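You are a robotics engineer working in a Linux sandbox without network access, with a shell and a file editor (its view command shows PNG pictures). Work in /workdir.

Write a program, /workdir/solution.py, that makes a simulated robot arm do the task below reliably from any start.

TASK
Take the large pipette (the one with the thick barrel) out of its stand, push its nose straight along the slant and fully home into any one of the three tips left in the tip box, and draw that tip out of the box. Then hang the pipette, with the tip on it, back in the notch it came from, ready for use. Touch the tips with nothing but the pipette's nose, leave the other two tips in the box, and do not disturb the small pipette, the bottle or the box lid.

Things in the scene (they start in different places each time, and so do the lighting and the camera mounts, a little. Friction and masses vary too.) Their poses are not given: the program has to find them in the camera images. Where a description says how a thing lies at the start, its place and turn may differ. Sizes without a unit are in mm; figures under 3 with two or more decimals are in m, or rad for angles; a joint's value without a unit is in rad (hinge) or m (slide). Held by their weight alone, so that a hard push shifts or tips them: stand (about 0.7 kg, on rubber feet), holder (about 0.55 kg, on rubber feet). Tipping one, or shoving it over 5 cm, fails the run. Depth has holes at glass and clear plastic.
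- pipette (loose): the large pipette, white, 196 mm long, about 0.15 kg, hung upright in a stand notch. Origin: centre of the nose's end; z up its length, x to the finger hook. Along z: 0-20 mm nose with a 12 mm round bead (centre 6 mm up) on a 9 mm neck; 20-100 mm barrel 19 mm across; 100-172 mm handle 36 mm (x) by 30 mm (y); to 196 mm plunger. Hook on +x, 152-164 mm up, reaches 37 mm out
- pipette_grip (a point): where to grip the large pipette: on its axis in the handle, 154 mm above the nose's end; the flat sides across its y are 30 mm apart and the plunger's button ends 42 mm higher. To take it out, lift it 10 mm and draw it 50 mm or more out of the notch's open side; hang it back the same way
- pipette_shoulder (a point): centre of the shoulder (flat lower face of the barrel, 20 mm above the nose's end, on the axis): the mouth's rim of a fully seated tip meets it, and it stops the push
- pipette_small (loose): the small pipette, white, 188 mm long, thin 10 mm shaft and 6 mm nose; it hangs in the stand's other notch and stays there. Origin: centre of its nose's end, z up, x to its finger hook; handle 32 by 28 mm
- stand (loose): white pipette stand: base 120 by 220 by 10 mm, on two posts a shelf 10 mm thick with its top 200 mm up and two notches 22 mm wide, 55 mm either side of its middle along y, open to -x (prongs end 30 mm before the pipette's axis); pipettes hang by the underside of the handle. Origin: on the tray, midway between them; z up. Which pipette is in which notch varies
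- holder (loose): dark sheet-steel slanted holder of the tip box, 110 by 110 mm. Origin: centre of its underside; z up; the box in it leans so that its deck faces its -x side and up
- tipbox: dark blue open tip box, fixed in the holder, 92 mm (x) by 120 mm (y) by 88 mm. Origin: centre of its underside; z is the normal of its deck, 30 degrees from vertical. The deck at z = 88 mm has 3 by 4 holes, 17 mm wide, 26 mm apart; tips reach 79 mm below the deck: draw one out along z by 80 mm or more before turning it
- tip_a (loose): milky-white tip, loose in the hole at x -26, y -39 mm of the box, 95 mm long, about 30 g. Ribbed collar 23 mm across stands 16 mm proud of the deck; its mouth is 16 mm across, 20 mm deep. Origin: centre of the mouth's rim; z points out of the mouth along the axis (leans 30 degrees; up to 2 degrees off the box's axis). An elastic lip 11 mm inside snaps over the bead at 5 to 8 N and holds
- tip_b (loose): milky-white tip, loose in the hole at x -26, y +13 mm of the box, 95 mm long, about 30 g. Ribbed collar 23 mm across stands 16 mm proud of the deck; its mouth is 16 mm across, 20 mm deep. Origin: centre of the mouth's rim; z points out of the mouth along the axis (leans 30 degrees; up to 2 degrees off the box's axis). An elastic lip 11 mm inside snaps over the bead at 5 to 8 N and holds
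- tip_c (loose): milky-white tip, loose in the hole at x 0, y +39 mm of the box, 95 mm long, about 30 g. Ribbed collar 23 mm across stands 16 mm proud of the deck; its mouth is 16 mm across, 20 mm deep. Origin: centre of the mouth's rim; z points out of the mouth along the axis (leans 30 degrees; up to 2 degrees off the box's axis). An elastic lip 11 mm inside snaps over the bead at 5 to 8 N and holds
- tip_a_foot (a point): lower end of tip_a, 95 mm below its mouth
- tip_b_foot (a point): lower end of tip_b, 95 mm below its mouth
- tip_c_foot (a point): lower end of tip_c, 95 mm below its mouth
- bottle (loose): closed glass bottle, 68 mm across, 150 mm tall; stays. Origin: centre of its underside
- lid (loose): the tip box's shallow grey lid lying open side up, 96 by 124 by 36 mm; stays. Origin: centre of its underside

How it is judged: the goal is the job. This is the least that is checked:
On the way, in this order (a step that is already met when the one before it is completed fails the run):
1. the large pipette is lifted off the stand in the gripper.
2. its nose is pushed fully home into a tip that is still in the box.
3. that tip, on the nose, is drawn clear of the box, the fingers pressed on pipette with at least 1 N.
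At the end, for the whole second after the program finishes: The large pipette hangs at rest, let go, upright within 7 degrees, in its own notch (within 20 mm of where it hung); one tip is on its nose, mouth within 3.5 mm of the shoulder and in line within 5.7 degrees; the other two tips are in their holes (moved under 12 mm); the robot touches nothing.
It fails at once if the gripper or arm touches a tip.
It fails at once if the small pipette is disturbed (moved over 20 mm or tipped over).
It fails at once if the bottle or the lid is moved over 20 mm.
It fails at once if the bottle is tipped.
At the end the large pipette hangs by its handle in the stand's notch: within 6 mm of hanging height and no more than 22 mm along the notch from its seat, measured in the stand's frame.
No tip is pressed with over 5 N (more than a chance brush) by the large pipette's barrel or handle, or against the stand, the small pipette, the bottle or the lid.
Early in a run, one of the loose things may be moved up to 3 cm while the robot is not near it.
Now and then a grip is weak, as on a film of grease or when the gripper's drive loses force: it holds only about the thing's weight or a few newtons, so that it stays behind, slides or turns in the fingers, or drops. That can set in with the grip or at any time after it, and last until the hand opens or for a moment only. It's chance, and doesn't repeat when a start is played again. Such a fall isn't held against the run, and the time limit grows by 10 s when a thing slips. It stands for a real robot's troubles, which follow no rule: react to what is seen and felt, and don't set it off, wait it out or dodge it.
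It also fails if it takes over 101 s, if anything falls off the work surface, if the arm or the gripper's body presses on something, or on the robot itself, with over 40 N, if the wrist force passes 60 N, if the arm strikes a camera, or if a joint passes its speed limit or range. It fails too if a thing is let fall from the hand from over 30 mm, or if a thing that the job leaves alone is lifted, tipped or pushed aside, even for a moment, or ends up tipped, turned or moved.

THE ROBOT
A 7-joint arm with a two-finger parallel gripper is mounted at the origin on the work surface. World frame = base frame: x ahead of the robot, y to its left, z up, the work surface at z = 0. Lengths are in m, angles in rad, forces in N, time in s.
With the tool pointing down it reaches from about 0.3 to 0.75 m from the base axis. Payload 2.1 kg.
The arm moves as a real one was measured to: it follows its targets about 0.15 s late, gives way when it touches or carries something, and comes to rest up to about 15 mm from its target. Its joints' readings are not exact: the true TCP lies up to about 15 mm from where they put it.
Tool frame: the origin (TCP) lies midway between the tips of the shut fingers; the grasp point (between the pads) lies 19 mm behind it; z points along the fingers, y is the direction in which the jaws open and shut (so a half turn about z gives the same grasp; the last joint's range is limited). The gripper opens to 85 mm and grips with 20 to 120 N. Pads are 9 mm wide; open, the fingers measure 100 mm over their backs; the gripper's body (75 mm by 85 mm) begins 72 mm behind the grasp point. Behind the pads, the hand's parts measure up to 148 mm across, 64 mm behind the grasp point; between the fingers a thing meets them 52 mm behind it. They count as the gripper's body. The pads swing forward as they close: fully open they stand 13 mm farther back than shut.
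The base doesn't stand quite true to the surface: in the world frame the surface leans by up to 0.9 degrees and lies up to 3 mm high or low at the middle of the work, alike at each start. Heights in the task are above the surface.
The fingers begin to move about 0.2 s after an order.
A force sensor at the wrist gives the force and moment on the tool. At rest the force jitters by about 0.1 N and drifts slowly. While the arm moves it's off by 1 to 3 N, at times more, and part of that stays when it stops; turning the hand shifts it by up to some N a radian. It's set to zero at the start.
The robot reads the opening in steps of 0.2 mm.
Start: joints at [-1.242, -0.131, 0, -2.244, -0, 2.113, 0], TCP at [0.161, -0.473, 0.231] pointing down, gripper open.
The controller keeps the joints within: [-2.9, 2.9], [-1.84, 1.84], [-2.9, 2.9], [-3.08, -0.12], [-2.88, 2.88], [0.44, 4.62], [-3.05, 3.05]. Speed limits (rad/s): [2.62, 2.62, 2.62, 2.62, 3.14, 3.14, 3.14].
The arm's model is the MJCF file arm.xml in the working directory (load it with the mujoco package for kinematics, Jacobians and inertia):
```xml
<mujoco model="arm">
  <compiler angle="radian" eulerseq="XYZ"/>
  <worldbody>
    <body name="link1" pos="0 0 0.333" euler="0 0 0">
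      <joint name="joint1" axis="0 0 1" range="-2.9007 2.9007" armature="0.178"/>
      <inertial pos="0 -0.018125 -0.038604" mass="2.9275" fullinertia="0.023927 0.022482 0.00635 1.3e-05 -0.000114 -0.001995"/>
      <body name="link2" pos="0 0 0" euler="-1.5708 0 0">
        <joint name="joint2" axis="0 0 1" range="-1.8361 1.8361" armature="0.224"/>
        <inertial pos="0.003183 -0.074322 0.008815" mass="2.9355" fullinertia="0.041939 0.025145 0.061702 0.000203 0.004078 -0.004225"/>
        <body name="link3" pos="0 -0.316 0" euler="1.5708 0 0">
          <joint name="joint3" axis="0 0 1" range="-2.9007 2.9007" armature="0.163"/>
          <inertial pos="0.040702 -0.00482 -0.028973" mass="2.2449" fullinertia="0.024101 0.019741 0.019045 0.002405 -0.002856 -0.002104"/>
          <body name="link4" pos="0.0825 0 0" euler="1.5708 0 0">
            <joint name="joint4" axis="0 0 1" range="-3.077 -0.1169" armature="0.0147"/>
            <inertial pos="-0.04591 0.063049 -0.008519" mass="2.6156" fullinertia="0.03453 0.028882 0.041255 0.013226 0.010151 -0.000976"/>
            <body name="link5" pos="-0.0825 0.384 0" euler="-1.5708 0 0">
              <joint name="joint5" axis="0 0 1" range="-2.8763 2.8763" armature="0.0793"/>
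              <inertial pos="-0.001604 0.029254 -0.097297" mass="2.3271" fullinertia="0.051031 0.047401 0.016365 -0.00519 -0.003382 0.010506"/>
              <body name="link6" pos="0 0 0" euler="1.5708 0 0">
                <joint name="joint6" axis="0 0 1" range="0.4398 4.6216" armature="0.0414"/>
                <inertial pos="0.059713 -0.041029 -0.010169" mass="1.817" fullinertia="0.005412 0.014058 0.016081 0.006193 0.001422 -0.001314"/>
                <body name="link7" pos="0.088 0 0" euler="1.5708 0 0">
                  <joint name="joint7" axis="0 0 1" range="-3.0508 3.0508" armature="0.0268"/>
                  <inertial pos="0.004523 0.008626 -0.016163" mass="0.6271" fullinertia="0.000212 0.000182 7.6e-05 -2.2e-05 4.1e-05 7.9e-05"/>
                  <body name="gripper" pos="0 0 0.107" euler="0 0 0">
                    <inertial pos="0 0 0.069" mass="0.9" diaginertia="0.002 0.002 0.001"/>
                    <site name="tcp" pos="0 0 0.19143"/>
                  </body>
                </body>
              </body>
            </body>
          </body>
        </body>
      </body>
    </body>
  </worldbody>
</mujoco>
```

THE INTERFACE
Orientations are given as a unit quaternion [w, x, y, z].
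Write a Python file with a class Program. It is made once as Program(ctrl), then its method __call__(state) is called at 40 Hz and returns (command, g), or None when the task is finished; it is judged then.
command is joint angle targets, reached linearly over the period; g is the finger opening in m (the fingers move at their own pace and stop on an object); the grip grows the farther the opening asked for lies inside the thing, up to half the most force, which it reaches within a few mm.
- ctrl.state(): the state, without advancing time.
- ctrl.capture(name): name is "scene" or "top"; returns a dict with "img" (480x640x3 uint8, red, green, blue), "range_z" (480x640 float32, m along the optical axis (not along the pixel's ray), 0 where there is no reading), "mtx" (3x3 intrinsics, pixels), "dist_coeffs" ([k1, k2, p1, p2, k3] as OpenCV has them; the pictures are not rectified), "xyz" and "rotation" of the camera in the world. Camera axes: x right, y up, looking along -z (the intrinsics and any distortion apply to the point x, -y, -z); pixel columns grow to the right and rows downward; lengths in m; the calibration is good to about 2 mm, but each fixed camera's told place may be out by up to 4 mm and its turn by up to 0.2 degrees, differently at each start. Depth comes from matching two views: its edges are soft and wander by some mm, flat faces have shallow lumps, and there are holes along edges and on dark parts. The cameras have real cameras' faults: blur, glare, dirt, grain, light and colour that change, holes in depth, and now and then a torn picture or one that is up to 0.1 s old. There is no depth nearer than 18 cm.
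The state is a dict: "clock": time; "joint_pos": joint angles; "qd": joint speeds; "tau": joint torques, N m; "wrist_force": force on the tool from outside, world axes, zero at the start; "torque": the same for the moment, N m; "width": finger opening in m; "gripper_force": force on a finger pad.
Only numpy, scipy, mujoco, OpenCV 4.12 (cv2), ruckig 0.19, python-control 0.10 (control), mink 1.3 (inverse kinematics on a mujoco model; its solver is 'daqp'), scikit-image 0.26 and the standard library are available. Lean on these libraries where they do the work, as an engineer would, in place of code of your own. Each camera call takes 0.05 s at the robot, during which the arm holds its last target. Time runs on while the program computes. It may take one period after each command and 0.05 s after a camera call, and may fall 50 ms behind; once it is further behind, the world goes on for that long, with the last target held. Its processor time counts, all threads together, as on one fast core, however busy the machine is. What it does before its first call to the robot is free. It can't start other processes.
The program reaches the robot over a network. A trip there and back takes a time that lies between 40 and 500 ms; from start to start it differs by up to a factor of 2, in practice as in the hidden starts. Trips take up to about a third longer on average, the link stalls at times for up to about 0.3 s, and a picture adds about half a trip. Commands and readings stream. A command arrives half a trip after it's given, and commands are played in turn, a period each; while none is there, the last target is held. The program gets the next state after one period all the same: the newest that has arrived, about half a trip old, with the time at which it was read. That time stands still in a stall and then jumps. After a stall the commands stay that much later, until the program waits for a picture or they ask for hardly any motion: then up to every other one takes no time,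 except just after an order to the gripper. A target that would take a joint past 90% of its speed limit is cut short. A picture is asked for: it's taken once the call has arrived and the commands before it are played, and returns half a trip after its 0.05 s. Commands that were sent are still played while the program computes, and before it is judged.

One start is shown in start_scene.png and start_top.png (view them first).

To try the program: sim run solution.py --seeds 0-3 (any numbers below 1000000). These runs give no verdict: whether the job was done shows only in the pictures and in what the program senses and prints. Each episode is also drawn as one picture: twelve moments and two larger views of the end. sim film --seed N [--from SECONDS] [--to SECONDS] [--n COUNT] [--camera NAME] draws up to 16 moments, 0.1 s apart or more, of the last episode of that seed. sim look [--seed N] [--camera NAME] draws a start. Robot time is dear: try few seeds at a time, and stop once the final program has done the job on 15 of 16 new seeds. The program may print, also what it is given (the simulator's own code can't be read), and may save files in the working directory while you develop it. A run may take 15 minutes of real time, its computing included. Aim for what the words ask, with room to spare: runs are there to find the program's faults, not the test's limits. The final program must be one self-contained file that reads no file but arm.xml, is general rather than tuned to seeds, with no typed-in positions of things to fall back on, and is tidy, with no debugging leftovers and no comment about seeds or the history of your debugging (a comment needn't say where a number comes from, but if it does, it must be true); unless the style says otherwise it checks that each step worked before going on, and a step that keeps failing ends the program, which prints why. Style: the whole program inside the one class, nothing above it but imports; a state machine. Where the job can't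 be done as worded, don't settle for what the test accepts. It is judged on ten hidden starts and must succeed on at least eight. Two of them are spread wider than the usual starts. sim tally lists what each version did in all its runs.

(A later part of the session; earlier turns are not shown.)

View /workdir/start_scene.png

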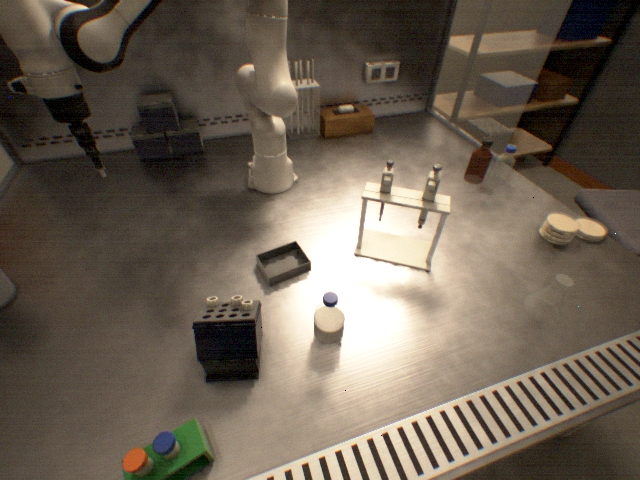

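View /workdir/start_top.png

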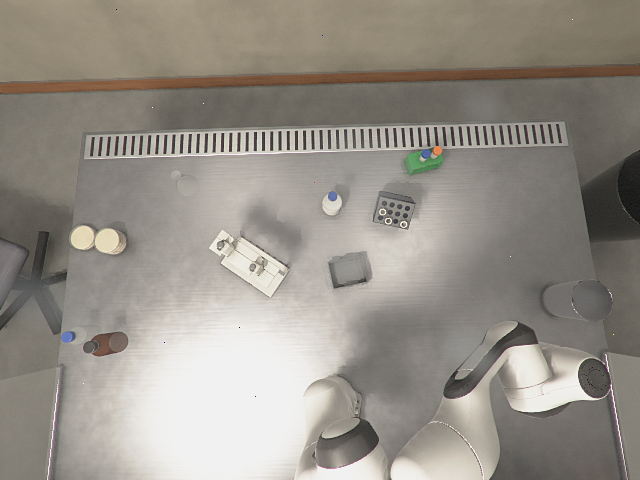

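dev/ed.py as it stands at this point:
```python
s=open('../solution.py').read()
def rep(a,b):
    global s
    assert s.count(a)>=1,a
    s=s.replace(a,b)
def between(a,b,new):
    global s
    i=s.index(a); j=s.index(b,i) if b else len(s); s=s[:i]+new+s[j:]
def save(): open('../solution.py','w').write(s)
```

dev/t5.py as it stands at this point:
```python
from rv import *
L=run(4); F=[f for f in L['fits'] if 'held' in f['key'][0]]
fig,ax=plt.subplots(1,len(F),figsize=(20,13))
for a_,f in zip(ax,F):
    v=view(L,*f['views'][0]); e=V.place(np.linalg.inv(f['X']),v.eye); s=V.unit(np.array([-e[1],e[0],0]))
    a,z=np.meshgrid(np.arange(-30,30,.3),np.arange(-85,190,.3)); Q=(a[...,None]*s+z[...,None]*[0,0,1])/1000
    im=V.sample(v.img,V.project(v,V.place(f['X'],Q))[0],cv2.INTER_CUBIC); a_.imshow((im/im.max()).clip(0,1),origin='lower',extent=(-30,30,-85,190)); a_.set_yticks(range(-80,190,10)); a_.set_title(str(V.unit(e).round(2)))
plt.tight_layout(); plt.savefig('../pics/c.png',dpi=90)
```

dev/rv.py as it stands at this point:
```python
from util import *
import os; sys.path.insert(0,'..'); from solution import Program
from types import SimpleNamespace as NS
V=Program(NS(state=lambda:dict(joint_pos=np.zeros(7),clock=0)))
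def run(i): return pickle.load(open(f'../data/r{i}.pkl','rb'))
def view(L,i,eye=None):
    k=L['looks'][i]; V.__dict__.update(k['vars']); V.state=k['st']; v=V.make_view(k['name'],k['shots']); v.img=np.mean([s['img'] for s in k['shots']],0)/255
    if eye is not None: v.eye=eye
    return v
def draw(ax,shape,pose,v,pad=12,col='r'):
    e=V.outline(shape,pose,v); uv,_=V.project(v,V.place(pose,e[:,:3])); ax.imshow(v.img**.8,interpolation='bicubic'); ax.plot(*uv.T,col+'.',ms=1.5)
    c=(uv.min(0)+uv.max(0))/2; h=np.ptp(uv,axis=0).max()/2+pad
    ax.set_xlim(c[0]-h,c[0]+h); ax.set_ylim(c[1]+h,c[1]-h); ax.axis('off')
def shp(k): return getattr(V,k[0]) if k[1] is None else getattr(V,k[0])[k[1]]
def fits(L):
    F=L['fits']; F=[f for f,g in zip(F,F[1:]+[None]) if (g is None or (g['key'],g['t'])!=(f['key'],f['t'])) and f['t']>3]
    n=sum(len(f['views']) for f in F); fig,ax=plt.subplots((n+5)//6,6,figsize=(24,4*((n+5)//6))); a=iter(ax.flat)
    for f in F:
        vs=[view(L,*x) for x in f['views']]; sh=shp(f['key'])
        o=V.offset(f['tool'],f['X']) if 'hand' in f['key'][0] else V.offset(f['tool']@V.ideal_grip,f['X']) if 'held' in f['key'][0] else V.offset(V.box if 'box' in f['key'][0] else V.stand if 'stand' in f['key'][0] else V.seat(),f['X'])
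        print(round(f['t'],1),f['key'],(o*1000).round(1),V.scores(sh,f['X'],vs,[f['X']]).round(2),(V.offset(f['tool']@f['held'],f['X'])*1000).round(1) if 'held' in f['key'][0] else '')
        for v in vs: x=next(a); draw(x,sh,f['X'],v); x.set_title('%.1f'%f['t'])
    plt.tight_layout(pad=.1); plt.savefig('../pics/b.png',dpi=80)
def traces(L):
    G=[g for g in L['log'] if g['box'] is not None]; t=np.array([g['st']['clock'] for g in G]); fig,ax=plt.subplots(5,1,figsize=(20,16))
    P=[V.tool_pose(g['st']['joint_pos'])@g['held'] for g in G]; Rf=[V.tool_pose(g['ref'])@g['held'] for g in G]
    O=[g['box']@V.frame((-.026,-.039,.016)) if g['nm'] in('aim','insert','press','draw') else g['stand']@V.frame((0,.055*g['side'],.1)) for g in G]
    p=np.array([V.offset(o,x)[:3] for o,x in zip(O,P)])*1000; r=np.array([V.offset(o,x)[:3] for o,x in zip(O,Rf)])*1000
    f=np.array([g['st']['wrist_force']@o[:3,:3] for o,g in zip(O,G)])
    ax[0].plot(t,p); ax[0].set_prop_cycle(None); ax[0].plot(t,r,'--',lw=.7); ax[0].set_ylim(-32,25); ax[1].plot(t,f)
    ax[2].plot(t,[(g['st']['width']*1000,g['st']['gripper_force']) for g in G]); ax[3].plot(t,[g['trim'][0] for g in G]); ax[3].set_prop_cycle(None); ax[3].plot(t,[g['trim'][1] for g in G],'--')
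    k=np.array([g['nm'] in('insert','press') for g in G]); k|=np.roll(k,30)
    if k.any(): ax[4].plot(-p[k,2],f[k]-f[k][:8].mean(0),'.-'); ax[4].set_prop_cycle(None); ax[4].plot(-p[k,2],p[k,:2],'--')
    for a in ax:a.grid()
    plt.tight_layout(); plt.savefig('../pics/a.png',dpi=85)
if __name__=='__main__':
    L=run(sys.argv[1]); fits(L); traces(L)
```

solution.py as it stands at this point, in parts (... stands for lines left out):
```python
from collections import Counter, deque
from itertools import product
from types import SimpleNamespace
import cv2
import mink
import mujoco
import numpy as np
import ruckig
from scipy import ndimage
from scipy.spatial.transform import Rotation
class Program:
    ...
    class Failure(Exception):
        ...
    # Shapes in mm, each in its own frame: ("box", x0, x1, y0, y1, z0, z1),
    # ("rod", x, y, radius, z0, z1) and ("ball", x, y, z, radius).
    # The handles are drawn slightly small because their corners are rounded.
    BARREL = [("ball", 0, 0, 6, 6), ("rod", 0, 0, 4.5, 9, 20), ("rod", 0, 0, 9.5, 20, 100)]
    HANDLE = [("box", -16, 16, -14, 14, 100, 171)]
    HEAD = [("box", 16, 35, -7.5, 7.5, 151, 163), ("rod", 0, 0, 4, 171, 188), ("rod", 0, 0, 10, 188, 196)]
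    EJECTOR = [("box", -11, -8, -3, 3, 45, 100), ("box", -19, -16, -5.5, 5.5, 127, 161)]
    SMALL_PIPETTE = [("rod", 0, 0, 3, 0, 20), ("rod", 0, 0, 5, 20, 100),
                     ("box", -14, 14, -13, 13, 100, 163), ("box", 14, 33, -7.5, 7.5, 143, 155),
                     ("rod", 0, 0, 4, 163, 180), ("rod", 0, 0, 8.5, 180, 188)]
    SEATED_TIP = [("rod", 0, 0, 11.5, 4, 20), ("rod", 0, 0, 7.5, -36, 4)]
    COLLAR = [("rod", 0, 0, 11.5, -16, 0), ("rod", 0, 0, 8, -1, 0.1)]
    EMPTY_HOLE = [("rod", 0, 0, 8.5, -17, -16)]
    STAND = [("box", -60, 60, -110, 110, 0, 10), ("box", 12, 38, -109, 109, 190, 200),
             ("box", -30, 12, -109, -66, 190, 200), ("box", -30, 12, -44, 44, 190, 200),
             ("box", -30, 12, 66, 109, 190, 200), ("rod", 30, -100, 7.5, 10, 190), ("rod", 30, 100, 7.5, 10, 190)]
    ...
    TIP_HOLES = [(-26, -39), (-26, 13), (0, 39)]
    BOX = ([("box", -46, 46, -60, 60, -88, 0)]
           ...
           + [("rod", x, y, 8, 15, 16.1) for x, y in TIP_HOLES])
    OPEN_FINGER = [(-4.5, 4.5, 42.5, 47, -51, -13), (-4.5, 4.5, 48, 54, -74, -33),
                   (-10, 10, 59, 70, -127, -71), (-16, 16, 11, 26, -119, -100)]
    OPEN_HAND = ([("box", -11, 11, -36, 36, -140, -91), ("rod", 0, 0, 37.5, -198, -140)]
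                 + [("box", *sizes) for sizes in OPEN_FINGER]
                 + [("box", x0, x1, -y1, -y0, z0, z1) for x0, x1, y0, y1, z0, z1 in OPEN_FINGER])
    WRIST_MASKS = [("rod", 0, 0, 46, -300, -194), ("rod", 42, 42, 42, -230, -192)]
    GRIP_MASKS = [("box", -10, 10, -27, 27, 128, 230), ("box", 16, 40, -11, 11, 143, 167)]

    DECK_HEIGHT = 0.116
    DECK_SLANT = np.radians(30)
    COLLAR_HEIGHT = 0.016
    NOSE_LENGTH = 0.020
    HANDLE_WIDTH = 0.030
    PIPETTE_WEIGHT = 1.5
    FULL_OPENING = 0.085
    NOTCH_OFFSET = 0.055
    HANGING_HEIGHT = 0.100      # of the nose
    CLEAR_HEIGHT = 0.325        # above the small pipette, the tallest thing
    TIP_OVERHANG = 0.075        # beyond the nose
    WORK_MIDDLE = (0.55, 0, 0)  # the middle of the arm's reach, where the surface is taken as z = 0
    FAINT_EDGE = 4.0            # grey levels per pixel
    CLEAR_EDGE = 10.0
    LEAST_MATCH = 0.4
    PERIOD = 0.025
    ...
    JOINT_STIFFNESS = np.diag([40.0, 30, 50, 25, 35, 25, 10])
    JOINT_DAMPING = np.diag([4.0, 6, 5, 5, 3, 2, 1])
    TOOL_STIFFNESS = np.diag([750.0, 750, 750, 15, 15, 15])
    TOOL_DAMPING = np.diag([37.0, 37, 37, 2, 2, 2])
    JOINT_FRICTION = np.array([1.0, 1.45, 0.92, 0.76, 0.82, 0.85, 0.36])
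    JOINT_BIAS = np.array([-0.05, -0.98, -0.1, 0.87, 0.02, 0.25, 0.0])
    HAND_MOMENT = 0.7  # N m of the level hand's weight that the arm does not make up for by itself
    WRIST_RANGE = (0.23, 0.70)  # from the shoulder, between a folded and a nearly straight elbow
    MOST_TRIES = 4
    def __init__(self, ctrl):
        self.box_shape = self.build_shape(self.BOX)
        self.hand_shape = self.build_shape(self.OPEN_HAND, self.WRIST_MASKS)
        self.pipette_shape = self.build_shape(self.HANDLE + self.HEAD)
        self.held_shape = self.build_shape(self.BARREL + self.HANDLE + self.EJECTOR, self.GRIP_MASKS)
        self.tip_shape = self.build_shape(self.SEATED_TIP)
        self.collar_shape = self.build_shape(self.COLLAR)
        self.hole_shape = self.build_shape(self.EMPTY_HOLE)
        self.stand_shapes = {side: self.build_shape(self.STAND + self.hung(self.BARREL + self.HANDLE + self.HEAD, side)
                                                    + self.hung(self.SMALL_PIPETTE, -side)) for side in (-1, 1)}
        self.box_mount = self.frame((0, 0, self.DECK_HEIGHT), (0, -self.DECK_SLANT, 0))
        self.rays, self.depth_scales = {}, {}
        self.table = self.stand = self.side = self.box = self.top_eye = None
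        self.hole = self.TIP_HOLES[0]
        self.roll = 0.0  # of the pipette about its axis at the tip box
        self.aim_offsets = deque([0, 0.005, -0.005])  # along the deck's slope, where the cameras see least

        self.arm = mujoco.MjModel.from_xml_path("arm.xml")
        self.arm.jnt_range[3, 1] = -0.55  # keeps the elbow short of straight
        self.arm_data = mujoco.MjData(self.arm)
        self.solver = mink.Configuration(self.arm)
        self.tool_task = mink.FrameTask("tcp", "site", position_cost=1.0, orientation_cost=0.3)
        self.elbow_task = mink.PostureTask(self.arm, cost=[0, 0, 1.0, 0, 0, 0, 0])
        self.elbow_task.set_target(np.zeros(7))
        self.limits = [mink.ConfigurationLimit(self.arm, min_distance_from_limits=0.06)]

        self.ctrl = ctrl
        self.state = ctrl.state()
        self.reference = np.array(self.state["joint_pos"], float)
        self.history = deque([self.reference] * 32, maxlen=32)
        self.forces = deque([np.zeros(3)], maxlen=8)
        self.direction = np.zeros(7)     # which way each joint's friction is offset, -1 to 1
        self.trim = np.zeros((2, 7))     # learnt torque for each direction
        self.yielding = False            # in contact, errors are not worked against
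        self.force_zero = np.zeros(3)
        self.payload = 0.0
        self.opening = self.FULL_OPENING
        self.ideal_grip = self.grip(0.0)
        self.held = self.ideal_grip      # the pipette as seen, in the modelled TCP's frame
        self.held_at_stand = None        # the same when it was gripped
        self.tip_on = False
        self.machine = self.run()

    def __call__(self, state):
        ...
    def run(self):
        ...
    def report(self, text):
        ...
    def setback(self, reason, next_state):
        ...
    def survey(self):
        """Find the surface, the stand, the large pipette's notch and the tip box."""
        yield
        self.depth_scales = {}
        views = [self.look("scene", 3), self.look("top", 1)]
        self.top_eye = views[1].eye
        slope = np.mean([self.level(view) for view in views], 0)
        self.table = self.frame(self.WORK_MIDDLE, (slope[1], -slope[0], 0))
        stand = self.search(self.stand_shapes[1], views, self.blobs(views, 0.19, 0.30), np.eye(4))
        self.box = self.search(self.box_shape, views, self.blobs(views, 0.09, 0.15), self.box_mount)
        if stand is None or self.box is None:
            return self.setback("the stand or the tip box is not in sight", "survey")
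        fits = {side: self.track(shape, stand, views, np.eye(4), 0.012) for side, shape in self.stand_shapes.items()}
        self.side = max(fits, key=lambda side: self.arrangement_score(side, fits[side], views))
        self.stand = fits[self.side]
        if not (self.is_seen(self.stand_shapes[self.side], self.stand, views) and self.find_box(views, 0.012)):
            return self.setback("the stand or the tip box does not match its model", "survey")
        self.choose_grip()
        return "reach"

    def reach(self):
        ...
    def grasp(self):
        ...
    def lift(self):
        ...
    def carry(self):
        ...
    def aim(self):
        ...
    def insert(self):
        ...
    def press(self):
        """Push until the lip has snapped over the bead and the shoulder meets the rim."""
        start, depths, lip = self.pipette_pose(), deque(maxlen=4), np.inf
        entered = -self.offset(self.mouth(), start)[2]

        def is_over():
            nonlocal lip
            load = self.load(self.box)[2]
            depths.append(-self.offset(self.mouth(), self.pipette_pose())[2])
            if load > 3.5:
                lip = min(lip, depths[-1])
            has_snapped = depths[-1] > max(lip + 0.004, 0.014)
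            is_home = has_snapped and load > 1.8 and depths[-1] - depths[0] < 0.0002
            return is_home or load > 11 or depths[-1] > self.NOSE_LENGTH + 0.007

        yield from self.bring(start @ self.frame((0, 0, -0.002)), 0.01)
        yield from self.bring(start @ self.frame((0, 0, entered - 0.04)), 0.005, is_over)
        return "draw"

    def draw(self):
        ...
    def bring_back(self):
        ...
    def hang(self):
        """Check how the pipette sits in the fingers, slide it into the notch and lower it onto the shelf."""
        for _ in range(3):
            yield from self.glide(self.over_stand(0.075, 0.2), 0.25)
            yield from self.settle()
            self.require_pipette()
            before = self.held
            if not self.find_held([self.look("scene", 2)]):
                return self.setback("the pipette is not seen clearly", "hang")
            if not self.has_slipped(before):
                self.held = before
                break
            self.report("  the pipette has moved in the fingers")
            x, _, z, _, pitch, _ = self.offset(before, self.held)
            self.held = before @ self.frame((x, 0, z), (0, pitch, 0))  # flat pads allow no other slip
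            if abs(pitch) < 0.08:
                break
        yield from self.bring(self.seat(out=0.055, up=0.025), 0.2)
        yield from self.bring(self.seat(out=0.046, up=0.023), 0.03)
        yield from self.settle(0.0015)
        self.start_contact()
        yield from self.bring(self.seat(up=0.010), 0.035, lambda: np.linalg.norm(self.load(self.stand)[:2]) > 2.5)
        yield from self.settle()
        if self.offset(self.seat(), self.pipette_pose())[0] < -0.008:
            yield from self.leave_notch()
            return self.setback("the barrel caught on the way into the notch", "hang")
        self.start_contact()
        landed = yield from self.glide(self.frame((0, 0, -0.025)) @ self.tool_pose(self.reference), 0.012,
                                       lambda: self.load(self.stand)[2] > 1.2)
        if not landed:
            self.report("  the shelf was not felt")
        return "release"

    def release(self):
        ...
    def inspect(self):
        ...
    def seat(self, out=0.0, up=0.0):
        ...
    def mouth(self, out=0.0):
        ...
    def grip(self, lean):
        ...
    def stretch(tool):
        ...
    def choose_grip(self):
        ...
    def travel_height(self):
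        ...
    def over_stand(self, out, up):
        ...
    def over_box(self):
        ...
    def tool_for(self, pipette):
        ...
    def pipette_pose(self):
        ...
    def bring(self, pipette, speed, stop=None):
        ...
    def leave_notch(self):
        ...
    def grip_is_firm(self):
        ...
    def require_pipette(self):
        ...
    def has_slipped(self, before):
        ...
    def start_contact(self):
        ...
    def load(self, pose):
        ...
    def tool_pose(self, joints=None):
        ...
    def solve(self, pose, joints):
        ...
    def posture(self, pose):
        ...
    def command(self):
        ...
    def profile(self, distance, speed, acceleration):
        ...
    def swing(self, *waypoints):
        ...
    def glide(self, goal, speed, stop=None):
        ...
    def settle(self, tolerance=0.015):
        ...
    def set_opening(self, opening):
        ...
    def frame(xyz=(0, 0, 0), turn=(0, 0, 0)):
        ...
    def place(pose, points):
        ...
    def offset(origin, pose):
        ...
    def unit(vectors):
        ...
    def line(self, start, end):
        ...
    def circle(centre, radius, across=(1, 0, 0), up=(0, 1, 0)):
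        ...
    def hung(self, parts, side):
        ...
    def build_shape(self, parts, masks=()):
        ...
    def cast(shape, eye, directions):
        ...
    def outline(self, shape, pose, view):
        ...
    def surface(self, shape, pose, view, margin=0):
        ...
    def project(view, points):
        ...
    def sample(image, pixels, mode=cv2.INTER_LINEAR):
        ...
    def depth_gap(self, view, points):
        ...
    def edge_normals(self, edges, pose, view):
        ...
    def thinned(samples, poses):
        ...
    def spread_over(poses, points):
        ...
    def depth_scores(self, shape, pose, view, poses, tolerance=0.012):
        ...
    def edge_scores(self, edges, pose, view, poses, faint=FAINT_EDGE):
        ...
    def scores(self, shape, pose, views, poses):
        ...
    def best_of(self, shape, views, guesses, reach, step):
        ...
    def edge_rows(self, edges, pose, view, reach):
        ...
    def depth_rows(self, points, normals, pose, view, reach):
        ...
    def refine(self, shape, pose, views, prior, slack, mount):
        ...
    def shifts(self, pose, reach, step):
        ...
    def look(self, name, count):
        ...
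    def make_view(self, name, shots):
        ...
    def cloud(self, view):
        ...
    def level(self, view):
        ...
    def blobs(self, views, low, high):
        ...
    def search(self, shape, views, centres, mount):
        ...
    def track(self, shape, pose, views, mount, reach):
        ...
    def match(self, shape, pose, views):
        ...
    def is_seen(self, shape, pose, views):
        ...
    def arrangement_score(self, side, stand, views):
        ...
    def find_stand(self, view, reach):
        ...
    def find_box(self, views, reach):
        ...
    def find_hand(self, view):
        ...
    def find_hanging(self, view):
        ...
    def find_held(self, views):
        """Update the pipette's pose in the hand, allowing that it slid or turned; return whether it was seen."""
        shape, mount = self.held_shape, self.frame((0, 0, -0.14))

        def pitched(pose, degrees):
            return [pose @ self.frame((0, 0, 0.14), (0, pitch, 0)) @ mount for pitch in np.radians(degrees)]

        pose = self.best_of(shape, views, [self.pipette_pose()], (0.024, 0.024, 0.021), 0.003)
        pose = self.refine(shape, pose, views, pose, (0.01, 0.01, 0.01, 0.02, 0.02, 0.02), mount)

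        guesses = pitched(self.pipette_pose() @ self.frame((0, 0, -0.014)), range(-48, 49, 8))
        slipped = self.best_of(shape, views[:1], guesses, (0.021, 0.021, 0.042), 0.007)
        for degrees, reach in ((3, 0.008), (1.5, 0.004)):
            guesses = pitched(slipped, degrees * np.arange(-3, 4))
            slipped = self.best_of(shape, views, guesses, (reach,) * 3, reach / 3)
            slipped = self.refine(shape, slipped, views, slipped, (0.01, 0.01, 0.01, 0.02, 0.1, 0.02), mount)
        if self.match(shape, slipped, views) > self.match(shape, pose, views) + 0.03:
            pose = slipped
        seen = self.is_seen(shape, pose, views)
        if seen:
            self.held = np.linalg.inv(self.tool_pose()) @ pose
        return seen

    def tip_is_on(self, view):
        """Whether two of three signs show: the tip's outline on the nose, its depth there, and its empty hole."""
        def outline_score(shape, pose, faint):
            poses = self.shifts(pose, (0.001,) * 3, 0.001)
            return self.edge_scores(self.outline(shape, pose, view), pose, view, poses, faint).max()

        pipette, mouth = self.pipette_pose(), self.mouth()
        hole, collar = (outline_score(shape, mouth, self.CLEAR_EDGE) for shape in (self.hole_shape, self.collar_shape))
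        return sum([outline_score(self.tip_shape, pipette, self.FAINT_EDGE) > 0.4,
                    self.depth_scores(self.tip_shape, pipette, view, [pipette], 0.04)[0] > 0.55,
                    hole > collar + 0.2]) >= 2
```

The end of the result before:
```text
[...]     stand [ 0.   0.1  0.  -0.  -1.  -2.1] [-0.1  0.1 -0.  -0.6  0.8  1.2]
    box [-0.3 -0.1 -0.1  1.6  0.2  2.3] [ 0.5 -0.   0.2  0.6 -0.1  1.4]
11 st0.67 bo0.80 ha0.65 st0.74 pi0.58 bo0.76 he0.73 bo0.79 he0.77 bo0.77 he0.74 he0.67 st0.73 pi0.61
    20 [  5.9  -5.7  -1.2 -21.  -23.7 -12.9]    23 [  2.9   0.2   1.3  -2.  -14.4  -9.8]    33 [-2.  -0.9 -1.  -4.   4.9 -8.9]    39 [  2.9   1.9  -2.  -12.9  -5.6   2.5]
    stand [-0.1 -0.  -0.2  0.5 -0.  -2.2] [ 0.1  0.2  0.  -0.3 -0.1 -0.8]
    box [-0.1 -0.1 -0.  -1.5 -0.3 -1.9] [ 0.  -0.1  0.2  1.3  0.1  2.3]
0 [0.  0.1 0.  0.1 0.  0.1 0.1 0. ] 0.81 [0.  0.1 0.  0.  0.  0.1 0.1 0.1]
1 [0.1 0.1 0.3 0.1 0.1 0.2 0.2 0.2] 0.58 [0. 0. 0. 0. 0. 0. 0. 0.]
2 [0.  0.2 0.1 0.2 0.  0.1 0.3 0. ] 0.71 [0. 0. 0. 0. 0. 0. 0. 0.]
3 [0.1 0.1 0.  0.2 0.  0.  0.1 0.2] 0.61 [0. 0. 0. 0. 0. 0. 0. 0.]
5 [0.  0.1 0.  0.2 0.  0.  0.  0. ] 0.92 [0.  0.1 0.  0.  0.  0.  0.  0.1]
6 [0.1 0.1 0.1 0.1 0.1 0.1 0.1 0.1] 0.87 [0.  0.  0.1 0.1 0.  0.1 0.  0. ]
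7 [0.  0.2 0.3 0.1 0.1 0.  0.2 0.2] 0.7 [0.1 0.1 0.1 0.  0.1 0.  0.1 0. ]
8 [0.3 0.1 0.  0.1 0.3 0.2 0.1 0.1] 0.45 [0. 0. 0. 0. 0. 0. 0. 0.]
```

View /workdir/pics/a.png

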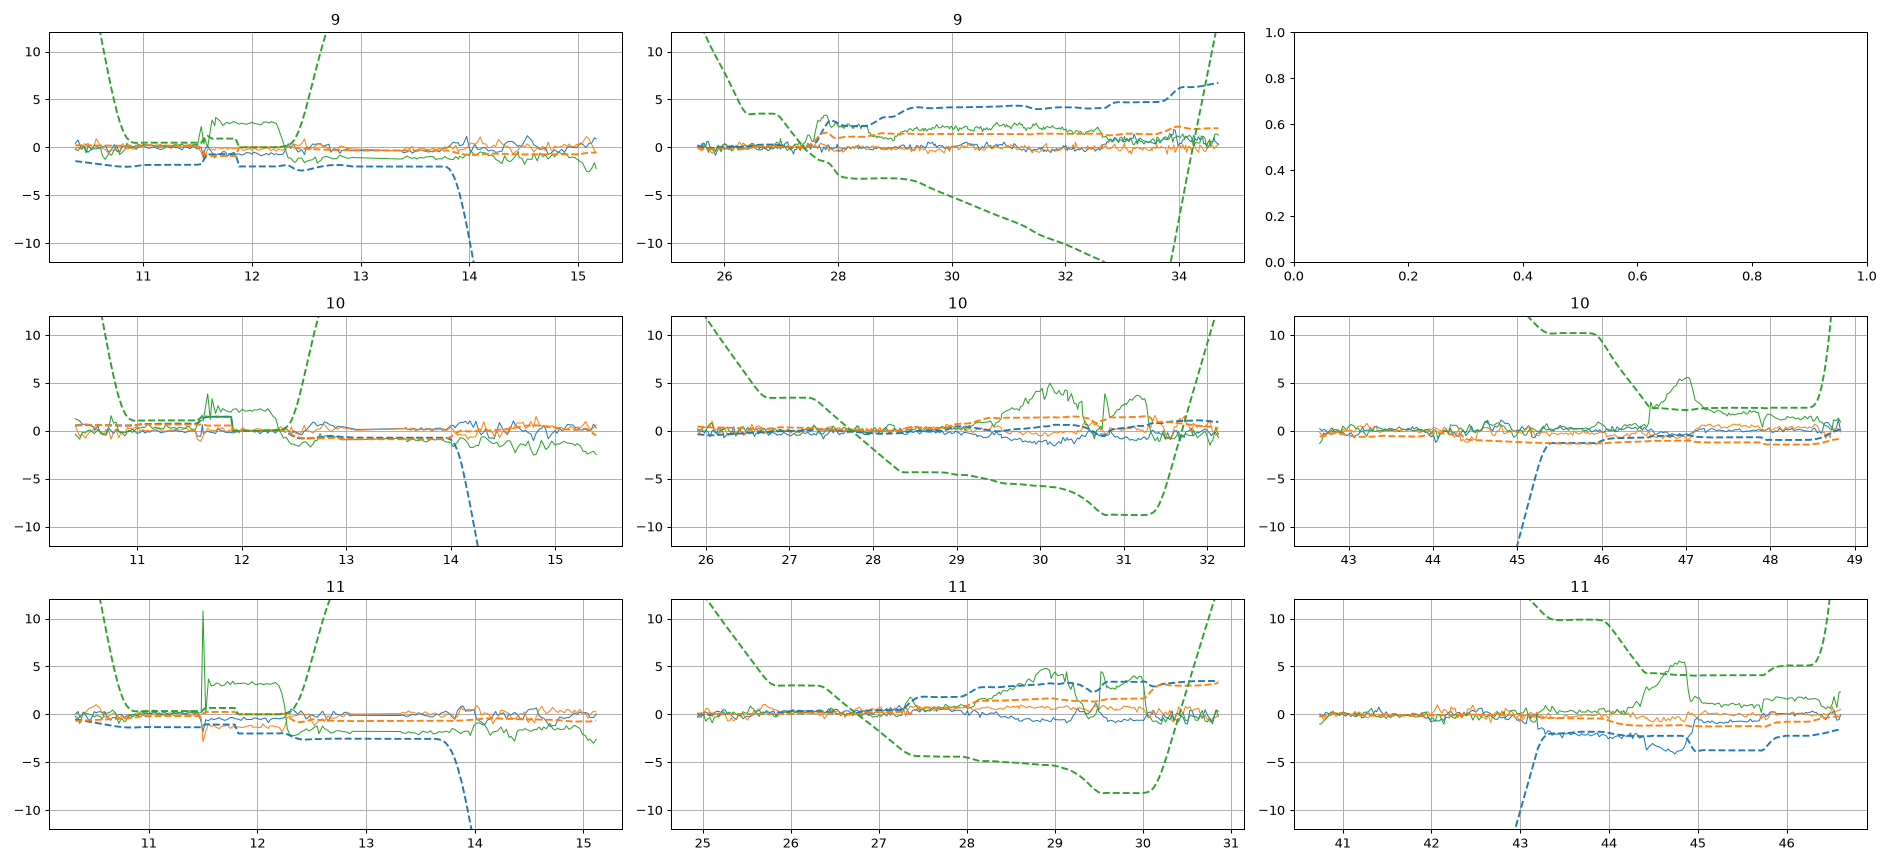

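```bash
cd /workdir/dev; python rv.py 9 >/dev/null; cat > t12.py <<'E'
from rv import *
L=run(9); f=[f for f in L['fits'] if 'held' in f['key'][0]][1]; vs=[view(L,*x) for x in f['views']]; X=f['tool']@f['held']; sh=V.held_shape; m=V.frame((0,0,-.14))
for Y in (X,V.refine(sh,X,vs,X,(.01,)*3+(.02,)*3,m),f['X']):
    print(V.offset(X,Y)*1000,V.match(sh,Y,vs),[V.edge_scores(V.outline(sh,Y,v),Y,v,[Y]) for v in vs],V.depth_scores(sh,Y,vs[0],[Y]))
E
python t12.py
```

View /workdir/pics/b.png

View /workdir/pics/film_29_9.png

```text
[ 0.  0. -0. -0. -0.  0.] 0.6754853141789143 [array([0.667]), array([0.583])] [0.769]
[  1.127   0.76    1.201   3.989 -12.884   6.251] 0.7025562138462579 [array([0.698]), array([0.617])] [0.787]
[  1.067   0.483   9.374   1.405 -10.282   0.35 ] 0.6771415776146499 [array([0.622]), array([0.628])] [0.774]
```

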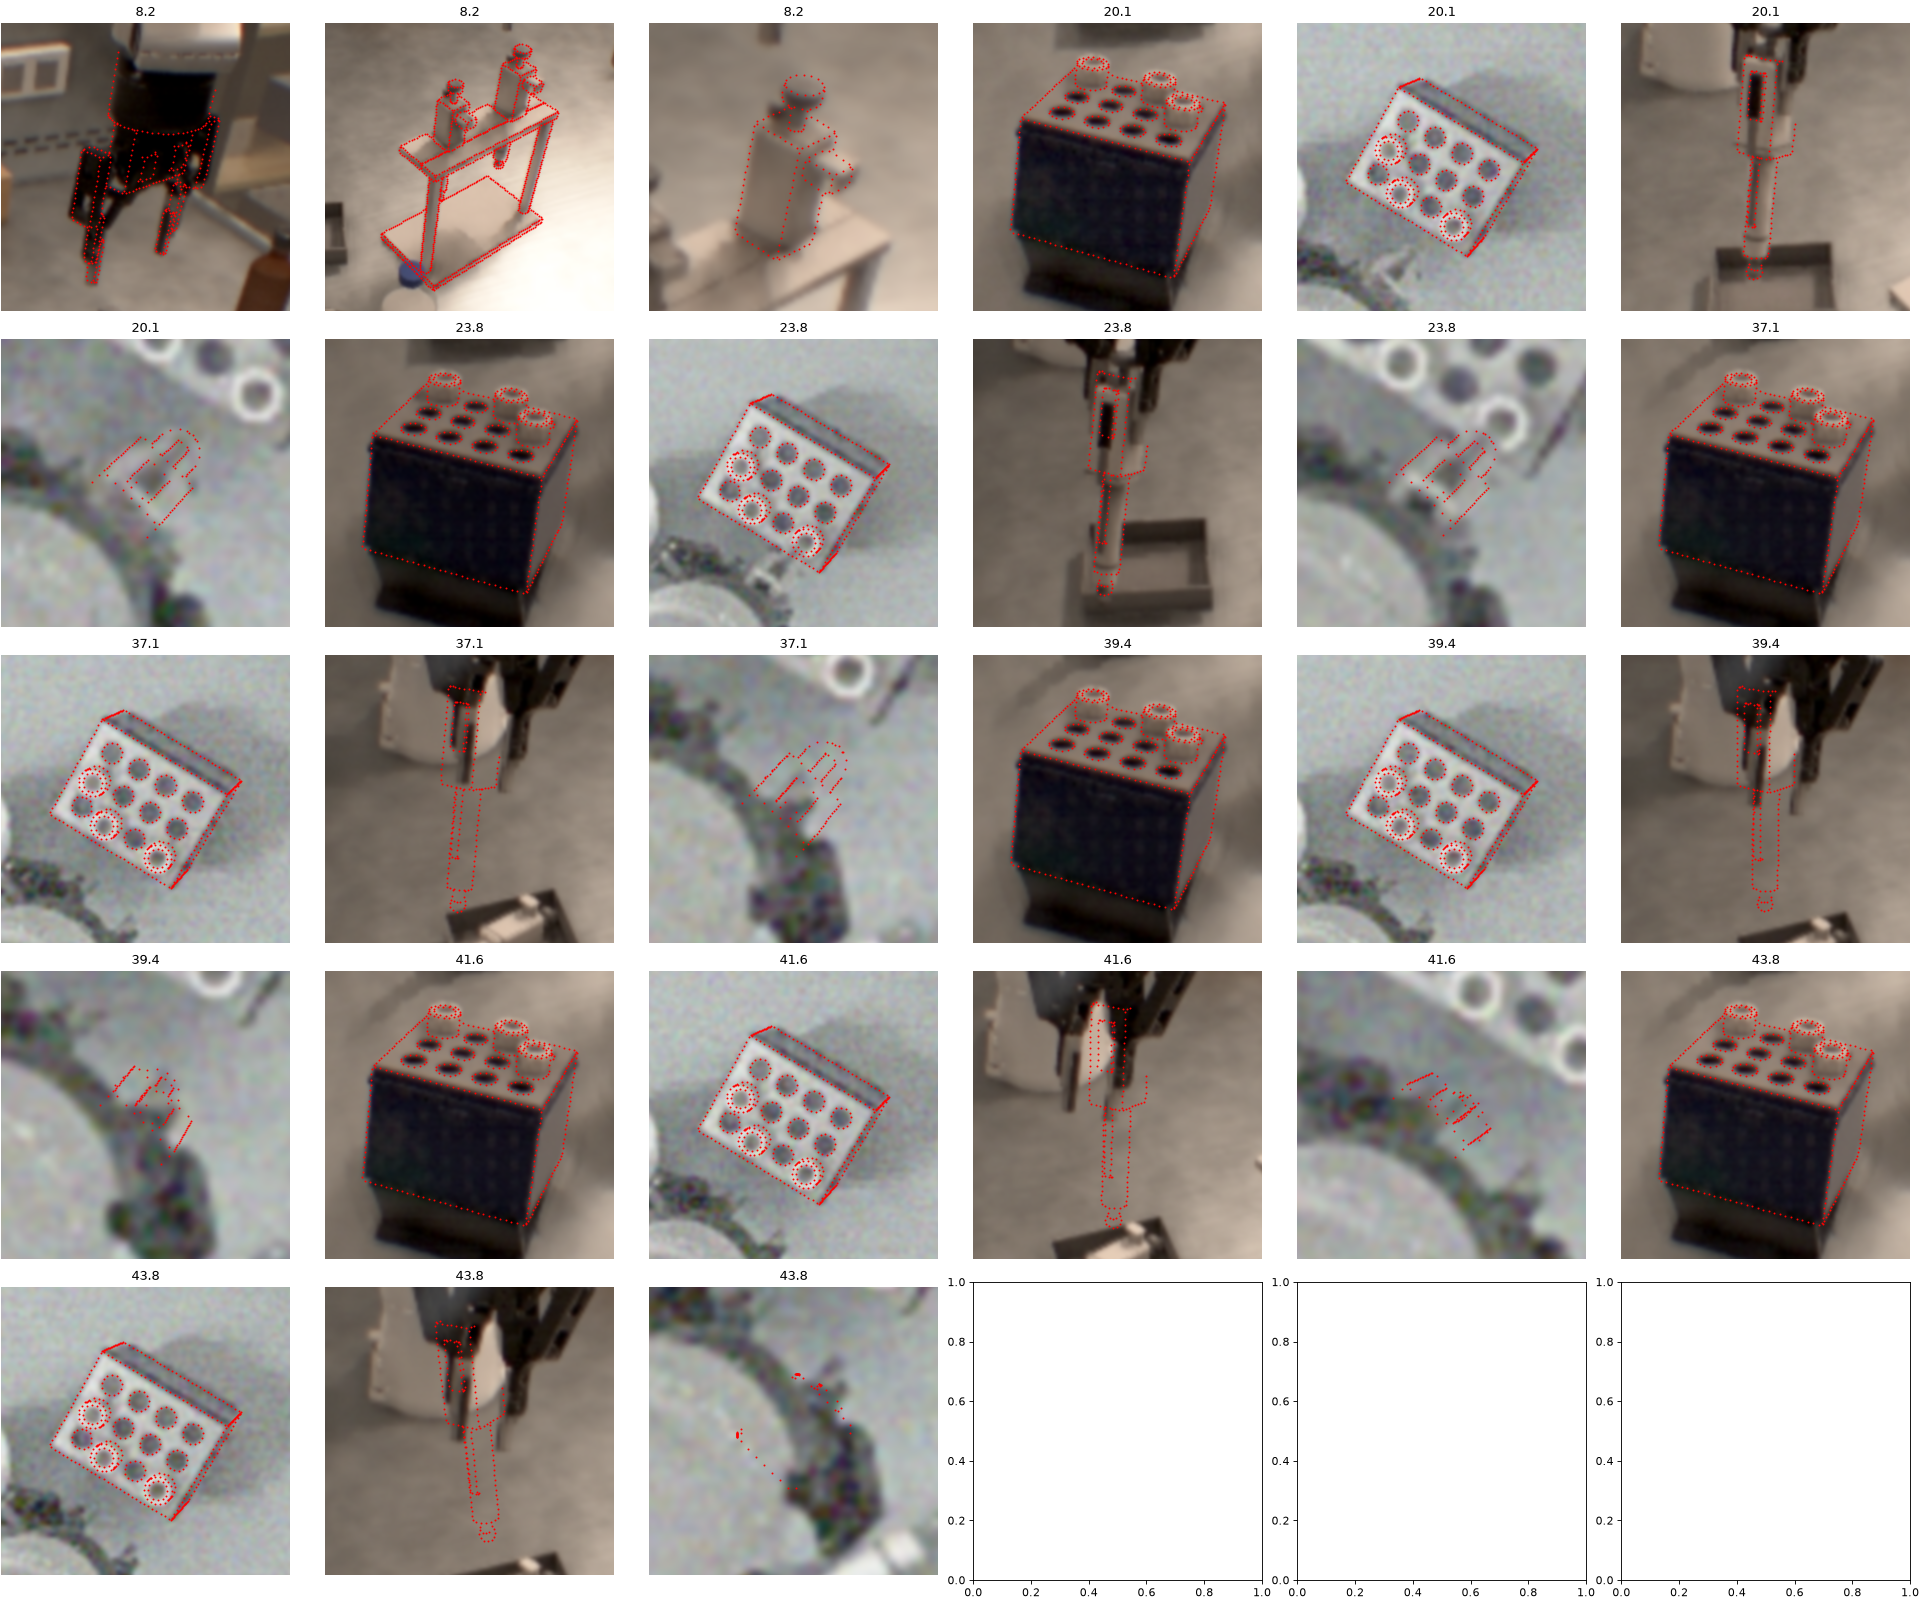

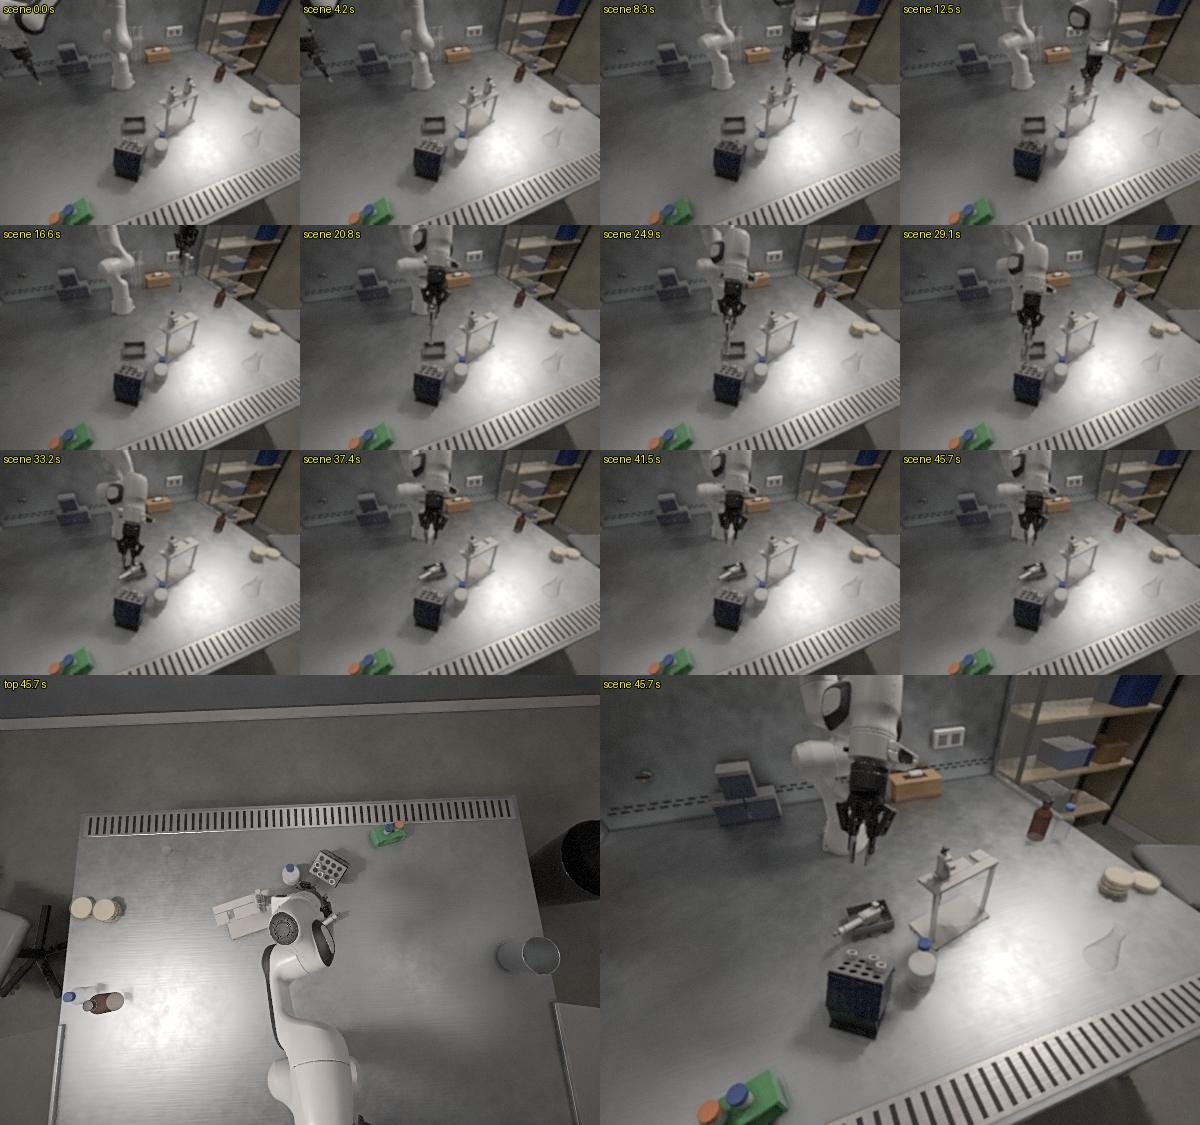

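```bash
cd /workdir/dev; cat > t13.py <<'E'
from rv import *
data=[]
for s in (0,1,2,3,5,6,7,8,9,10,11):
    L=run(s); H=[f for f in L['fits'] if 'held' in f['key'][0]]
    for j,f in enumerate(H[:2] if s==9 else H):
        vs=[view(L,*x) for x in f['views']]; X=f['tool']@f['held'] if (s,j)==(9,1) else f['X']
        data.append((vs,V.refine(V.held_shape,X,vs,X,(.01,)*3+(.02,)*3,V.frame((0,0,-.14)))))
dz=np.arange(-30,31); fig,ax=plt.subplots(2,4,figsize=(20,9))
for c,(ring,faint) in enumerate(((0,4),(0,10),(1,4),(1,10))):
    sh=V.build_shape(V.BARREL+V.HANDLE+V.EJECTOR+[("rod",0,0,9.6,33,37)]*ring,V.GRIP_MASKS); mg=[[],[]]
    for vs,X in data:
        v=vs[0]; e=V.outline(sh,X,v); e=e[abs(e[:,5])<.5]; P=V.shifts(X,(0,0,.03),.001); sc=V.edge_scores(e,X,v,P,faint)+.5*V.depth_scores(sh,X,v,P)
        mg[len(vs)-1].append(sc[abs(dz)<=3].max()-sc[abs(dz)>5].max()); ax[len(vs)-1,c].plot(dz,sc-sc.max(),lw=.7)
    print(ring,faint,np.sort(mg[0])[:5],np.sort(mg[1])[:5])
plt.tight_layout(); plt.savefig('../pics/c.png',dpi=80)
E
python t13.py
```

```text
0 4 [-0.063 -0.038 -0.022 -0.015 -0.004] [0.085 0.103 0.105 0.119 0.119]
0 10 [-0.071 -0.068 -0.046 -0.034  0.007] [0.067 0.093 0.104 0.113 0.118]
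1 4 [0.025 0.042 0.051 0.07  0.087] [0.146 0.149 0.158 0.16  0.161]
1 10 [0.019 0.023 0.043 0.047 0.058] [0.134 0.137 0.148 0.149 0.152]
```

```bash
cd /workdir/dev; python - <<'E'
from ed import *
between("    HEAD = ","    SMALL_PIPETTE",'''    HOOK = [("box", 16, 35, -7.5, 7.5, 151, 163)]
    PLUNGER = [("rod", 0, 0, 4, 171, 188), ("rod", 0, 0, 10, 188, 196)]
    DARK_TRIM = [("box", -11, -8, -3, 3, 45, 100), ("box", -19, -16, -5.5, 5.5, 127, 161), ("rod", 0, 0, 9.6, 33, 37)]
''')
rep("self.HEAD","self.HOOK + self.PLUNGER")
rep(', ("box", 16, 40, -11, 11, 143, 167)]',']')
between("        self.held_shape =","        self.tip_shape",'''        held = self.BARREL + self.HANDLE + self.HOOK + self.DARK_TRIM
        self.held_shapes = {False: self.build_shape(held, self.GRIP_MASKS),
                            True: self.build_shape(held + self.SEATED_TIP[:1], self.GRIP_MASKS)}
''')
between("        self.stand_shapes =","        self.box_mount",'''        large = self.BARREL + self.HANDLE + self.HOOK + self.PLUNGER
        self.stand_shapes = {side: self.build_shape(self.STAND + self.hung(large, side)
                                                    + self.hung(self.SMALL_PIPETTE, -side)) for side in (-1, 1)}
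''')
between("        shape, mount = self.held_shape","        seen = self.is_seen(shape, pose, views)\n        if seen:\n            self.held",'''        shape, scene, mount = self.held_shapes[self.tip_on], views[0], self.frame((0, 0, -0.14))

        def pitched(pose, degrees):
            return [pose @ self.frame((0, 0, 0.14), (0, pitch, 0)) @ mount for pitch in np.radians(degrees)]

        def polished(pose, pitch_slack):
            slack = (0.01, 0.01, 0.01, 0.02, pitch_slack, 0.02)
            rough = self.refine(shape, pose, views, pose, slack, mount)
            # Only the few edges that run across the pipette tell where it is along its length.
            edges, poses = self.outline(shape, rough, scene), self.shifts(rough, (0, 0, 0.02), 0.001)
            scores = 2 * self.edge_scores(edges[np.abs(edges[:, 5]) < 0.5], rough, scene, poses)
            scores += self.depth_scores(shape, rough, scene, poses)
            return self.refine(shape, poses[scores.argmax()], views, pose, slack, mount)

        pose = polished(self.best_of(shape, views, [self.pipette_pose()], (0.027, 0.027, 0.018), 0.003), 0.02)
        guesses = pitched(self.pipette_pose() @ self.frame((0, 0, -0.014)), range(-48, 49, 8))
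        slipped = self.best_of(shape, [scene], guesses, (0.021, 0.021, 0.042), 0.007)
        for degrees, reach in ((3, 0.008), (1.5, 0.004)):
            guesses = pitched(slipped, degrees * np.arange(-3, 4))
            slipped = polished(self.best_of(shape, views, guesses, (reach,) * 3, reach / 3), 0.1)
        if self.match(shape, slipped, views) > self.match(shape, pose, views) + 0.03:
            pose = slipped
''')
between("            if not self.has_slipped(before):","        yield from self.bring(self.seat(out=0.055, up=0.025)",'''            if self.has_slipped(before):
                self.report("  the pipette has moved in the fingers")
            x, _, z, _, pitch, _ = self.offset(before, self.held)
            self.held = before @ self.frame((x, 0, z), (0, pitch, 0))  # flat pads allow no other slip
            if abs(pitch) < 0.08:
                break
''')
between("        yield from self.bring(self.seat(up=0.010)",'''        return "release"

    def release''','''        yield from self.bring(self.seat(out=0.003, up=0.012), 0.03, lambda: self.side_load() > 1.8)
        yield from self.settle()
        if self.side_load() > 1.0:  # the tall stand tips easily, so do not lean on it
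            yield from self.bring(self.pipette_pose() @ self.frame((-0.002, 0, 0)), 0.02)
            yield from self.settle()
        if self.offset(self.seat(), self.pipette_pose())[0] < -0.011:
            yield from self.leave_notch()
            return self.setback("the barrel caught on the way into the notch", "hang")
        self.start_contact()
        lowered = self.frame((0, 0, -0.03)) @ self.tool_pose(self.reference)
        if not (yield from self.glide(lowered, 0.012, lambda: self.load(self.stand)[2] > 1.2)):
            # With the handle at the shelf's height and no push felt, it has slid down in the fingers.
            if self.find_hanging(self.look("scene", 2)) is None:
                raise self.Failure("the pipette was neither felt nor seen to land on the shelf")
''')
between("        start, depths, lip",'''    def draw(''','''        start, depths = self.pipette_pose(), deque(maxlen=4)
        entered = -self.offset(self.mouth(), start)[2]
        lip, is_home = np.inf, False

        def is_over():
            nonlocal lip, is_home
            load = self.load(self.box)[2]
            depths.append(-self.offset(self.mouth(), self.pipette_pose())[2])
            if load > 3.0:
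                lip = min(lip, depths[-1])
            has_snapped = depths[-1] > max(lip + 0.004, 0.014)
            is_home = has_snapped and load > 1.8 and depths[-1] - depths[0] < 0.0002
            return is_home or load > 11 or depths[-1] > self.NOSE_LENGTH + 0.007

        yield from self.bring(start @ self.frame((0, 0, -0.002)), 0.01)
        yield from self.bring(start @ self.frame((0, 0, entered - 0.04)), 0.005, is_over)
        return "draw" if is_home else self.setback("the tip was not felt to snap home", "draw")

''')
save()
E
sed -i 's/^def shp(k): return /def shp(k): return V.held_shapes[V.tip_on] if k[0]=="held_shape" else /' rv.py
cat > t14.py <<'E'
from rv import *
rng=np.random.default_rng(0); E=[]
for s in map(int,sys.argv[1:]):
    L=run(s); H=[f for f in L['fits'] if 'held' in f['key'][0]]; o=[]
    for j,f in enumerate(H[:2] if s==9 else H):
        vs=[view(L,*x) for x in f['views']]; V.held=f['held']; V.find_held(vs); h0=V.held; o.append((V.offset(f['held'],h0)*1000)[[0,1,2,4]].round(1))
        for k in range(2):
            h=V.frame((0,0,.154)); a=(rng.uniform(-.006,.006),rng.uniform(-.035,.012),rng.uniform(-.6,.6)*(1 if k else .2)); S=h@V.frame((a[0],0,a[1]),(0,a[2],0))@np.linalg.inv(h)
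            V.held=f['held']@np.linalg.inv(S); ok=V.find_held(vs); e=V.offset(h0,V.held)*1000; E.append(np.linalg.norm(e[:3]))
            if E[-1]>5: print('  ',s,j,ok,np.round(a,3),e.round(1))
    print(s,*o)
print(np.percentile(E,[50,90,100]))
E
OMP_NUM_THREADS=1 python t14.py 0 1 2 3 5 6 7 8 9 10 11
```

```text
   0 2 True [ 0.004 -0.033  0.055] [  5.6  -0.8   0.1  -3.6 -37.7  -5.7]
0 [-2.1 -5.6 11.2 22.4] [ 1.3  0.2 -0.1  2.8] [-3.7 -0.3 -0.  15.6] [ 0.9 -0.3  2.9  3.8]
1 [ 10.4  -7.9   1.9 -23.8] [0.4 0.2 0.2 1.2] [ 0.9 -0.3 -0.6 -5.7] [ 0.2  5.1 -0.4 12.9]
   2 0 True [-0.005  0.004  0.069] [  6.9   0.3  -0.    0.2 -47.3   0.2]
2 [-8.9 -7.4  2.4 23.6] [ 0.2  0.1  1.1 -0.9] [-3.   0.   0.1 17.9] [-0.6  0.9 -0.4 11.3]
3 [ 4.8 -5.1  4.4  6.4] [-0.4  0.5  0.3 -1.2] [-1.  -1.5  0.2 12.3] [1.8 1.8 0.6 6.1]
5 [ 11.9 -10.    5.6 -23.2] [ 0.4  0.1  0.1 -9. ] [  2.5  -0.2  -0.8 -13.3] [3.2 1.8 3.4 1.4]
6 [ 14.2  -8.7   3.6 -22. ] [  0.9   0.6  -0.3 -10. ] [ 1.1  0.3 -0.7 -6. ] [ 0.   0.8  1.1 -0.2]
   7 3 True [-0.     0.011  0.066] [  4.7  -2.4   1.2 -19.4 -40.9   2.7]
7 [-0.7 -9.   3.6  6. ] [ 1.3  0.1  0.6 -4.1] [-1.5 -0.5 -0.8  3.7] [-0.5  4.6  2.1 14.4]
8 [  9.9  -8.6  -0.4 -10.2] [-1.6 -0.8  0.5  3.7] [ 0.5 -0.9 -0.8  4.6] [3.2 2.8 0.3 6. ]
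9 [ 16.9  -6.5   5.3 -27. ] [ 0.3  0.5  0.7 -7.8]
   10 0 True [ 0.001 -0.007  0.111] [  5.1   1.5  -0.3  13.5 -42.3  -3.8]
   10 2 True [ 0.004 -0.013  0.099] [  5.6   1.    0.2   9.4 -47.1  -6. ]
10 [ 14.6 -11.8   3.7 -30.6] [  0.1   1.3   0.5 -11.6] [ 1.8 -0.3 -1.1 -9.1] [ 13.1   5.  -15.3 -22.1]
   11 2 True [-0.     0.003  0.123] [  6.9  -0.5   0.3  -3.8 -58.6   2.8]
11 [  6.   -5.9  -1.3 -24.6] [  2.8  -0.    0.6 -13.8] [-1.9 -1.1 -1.6  5.4] [ 2.8  2.8 -3.2 -7.2]
[1.072 4.277 6.946]
```

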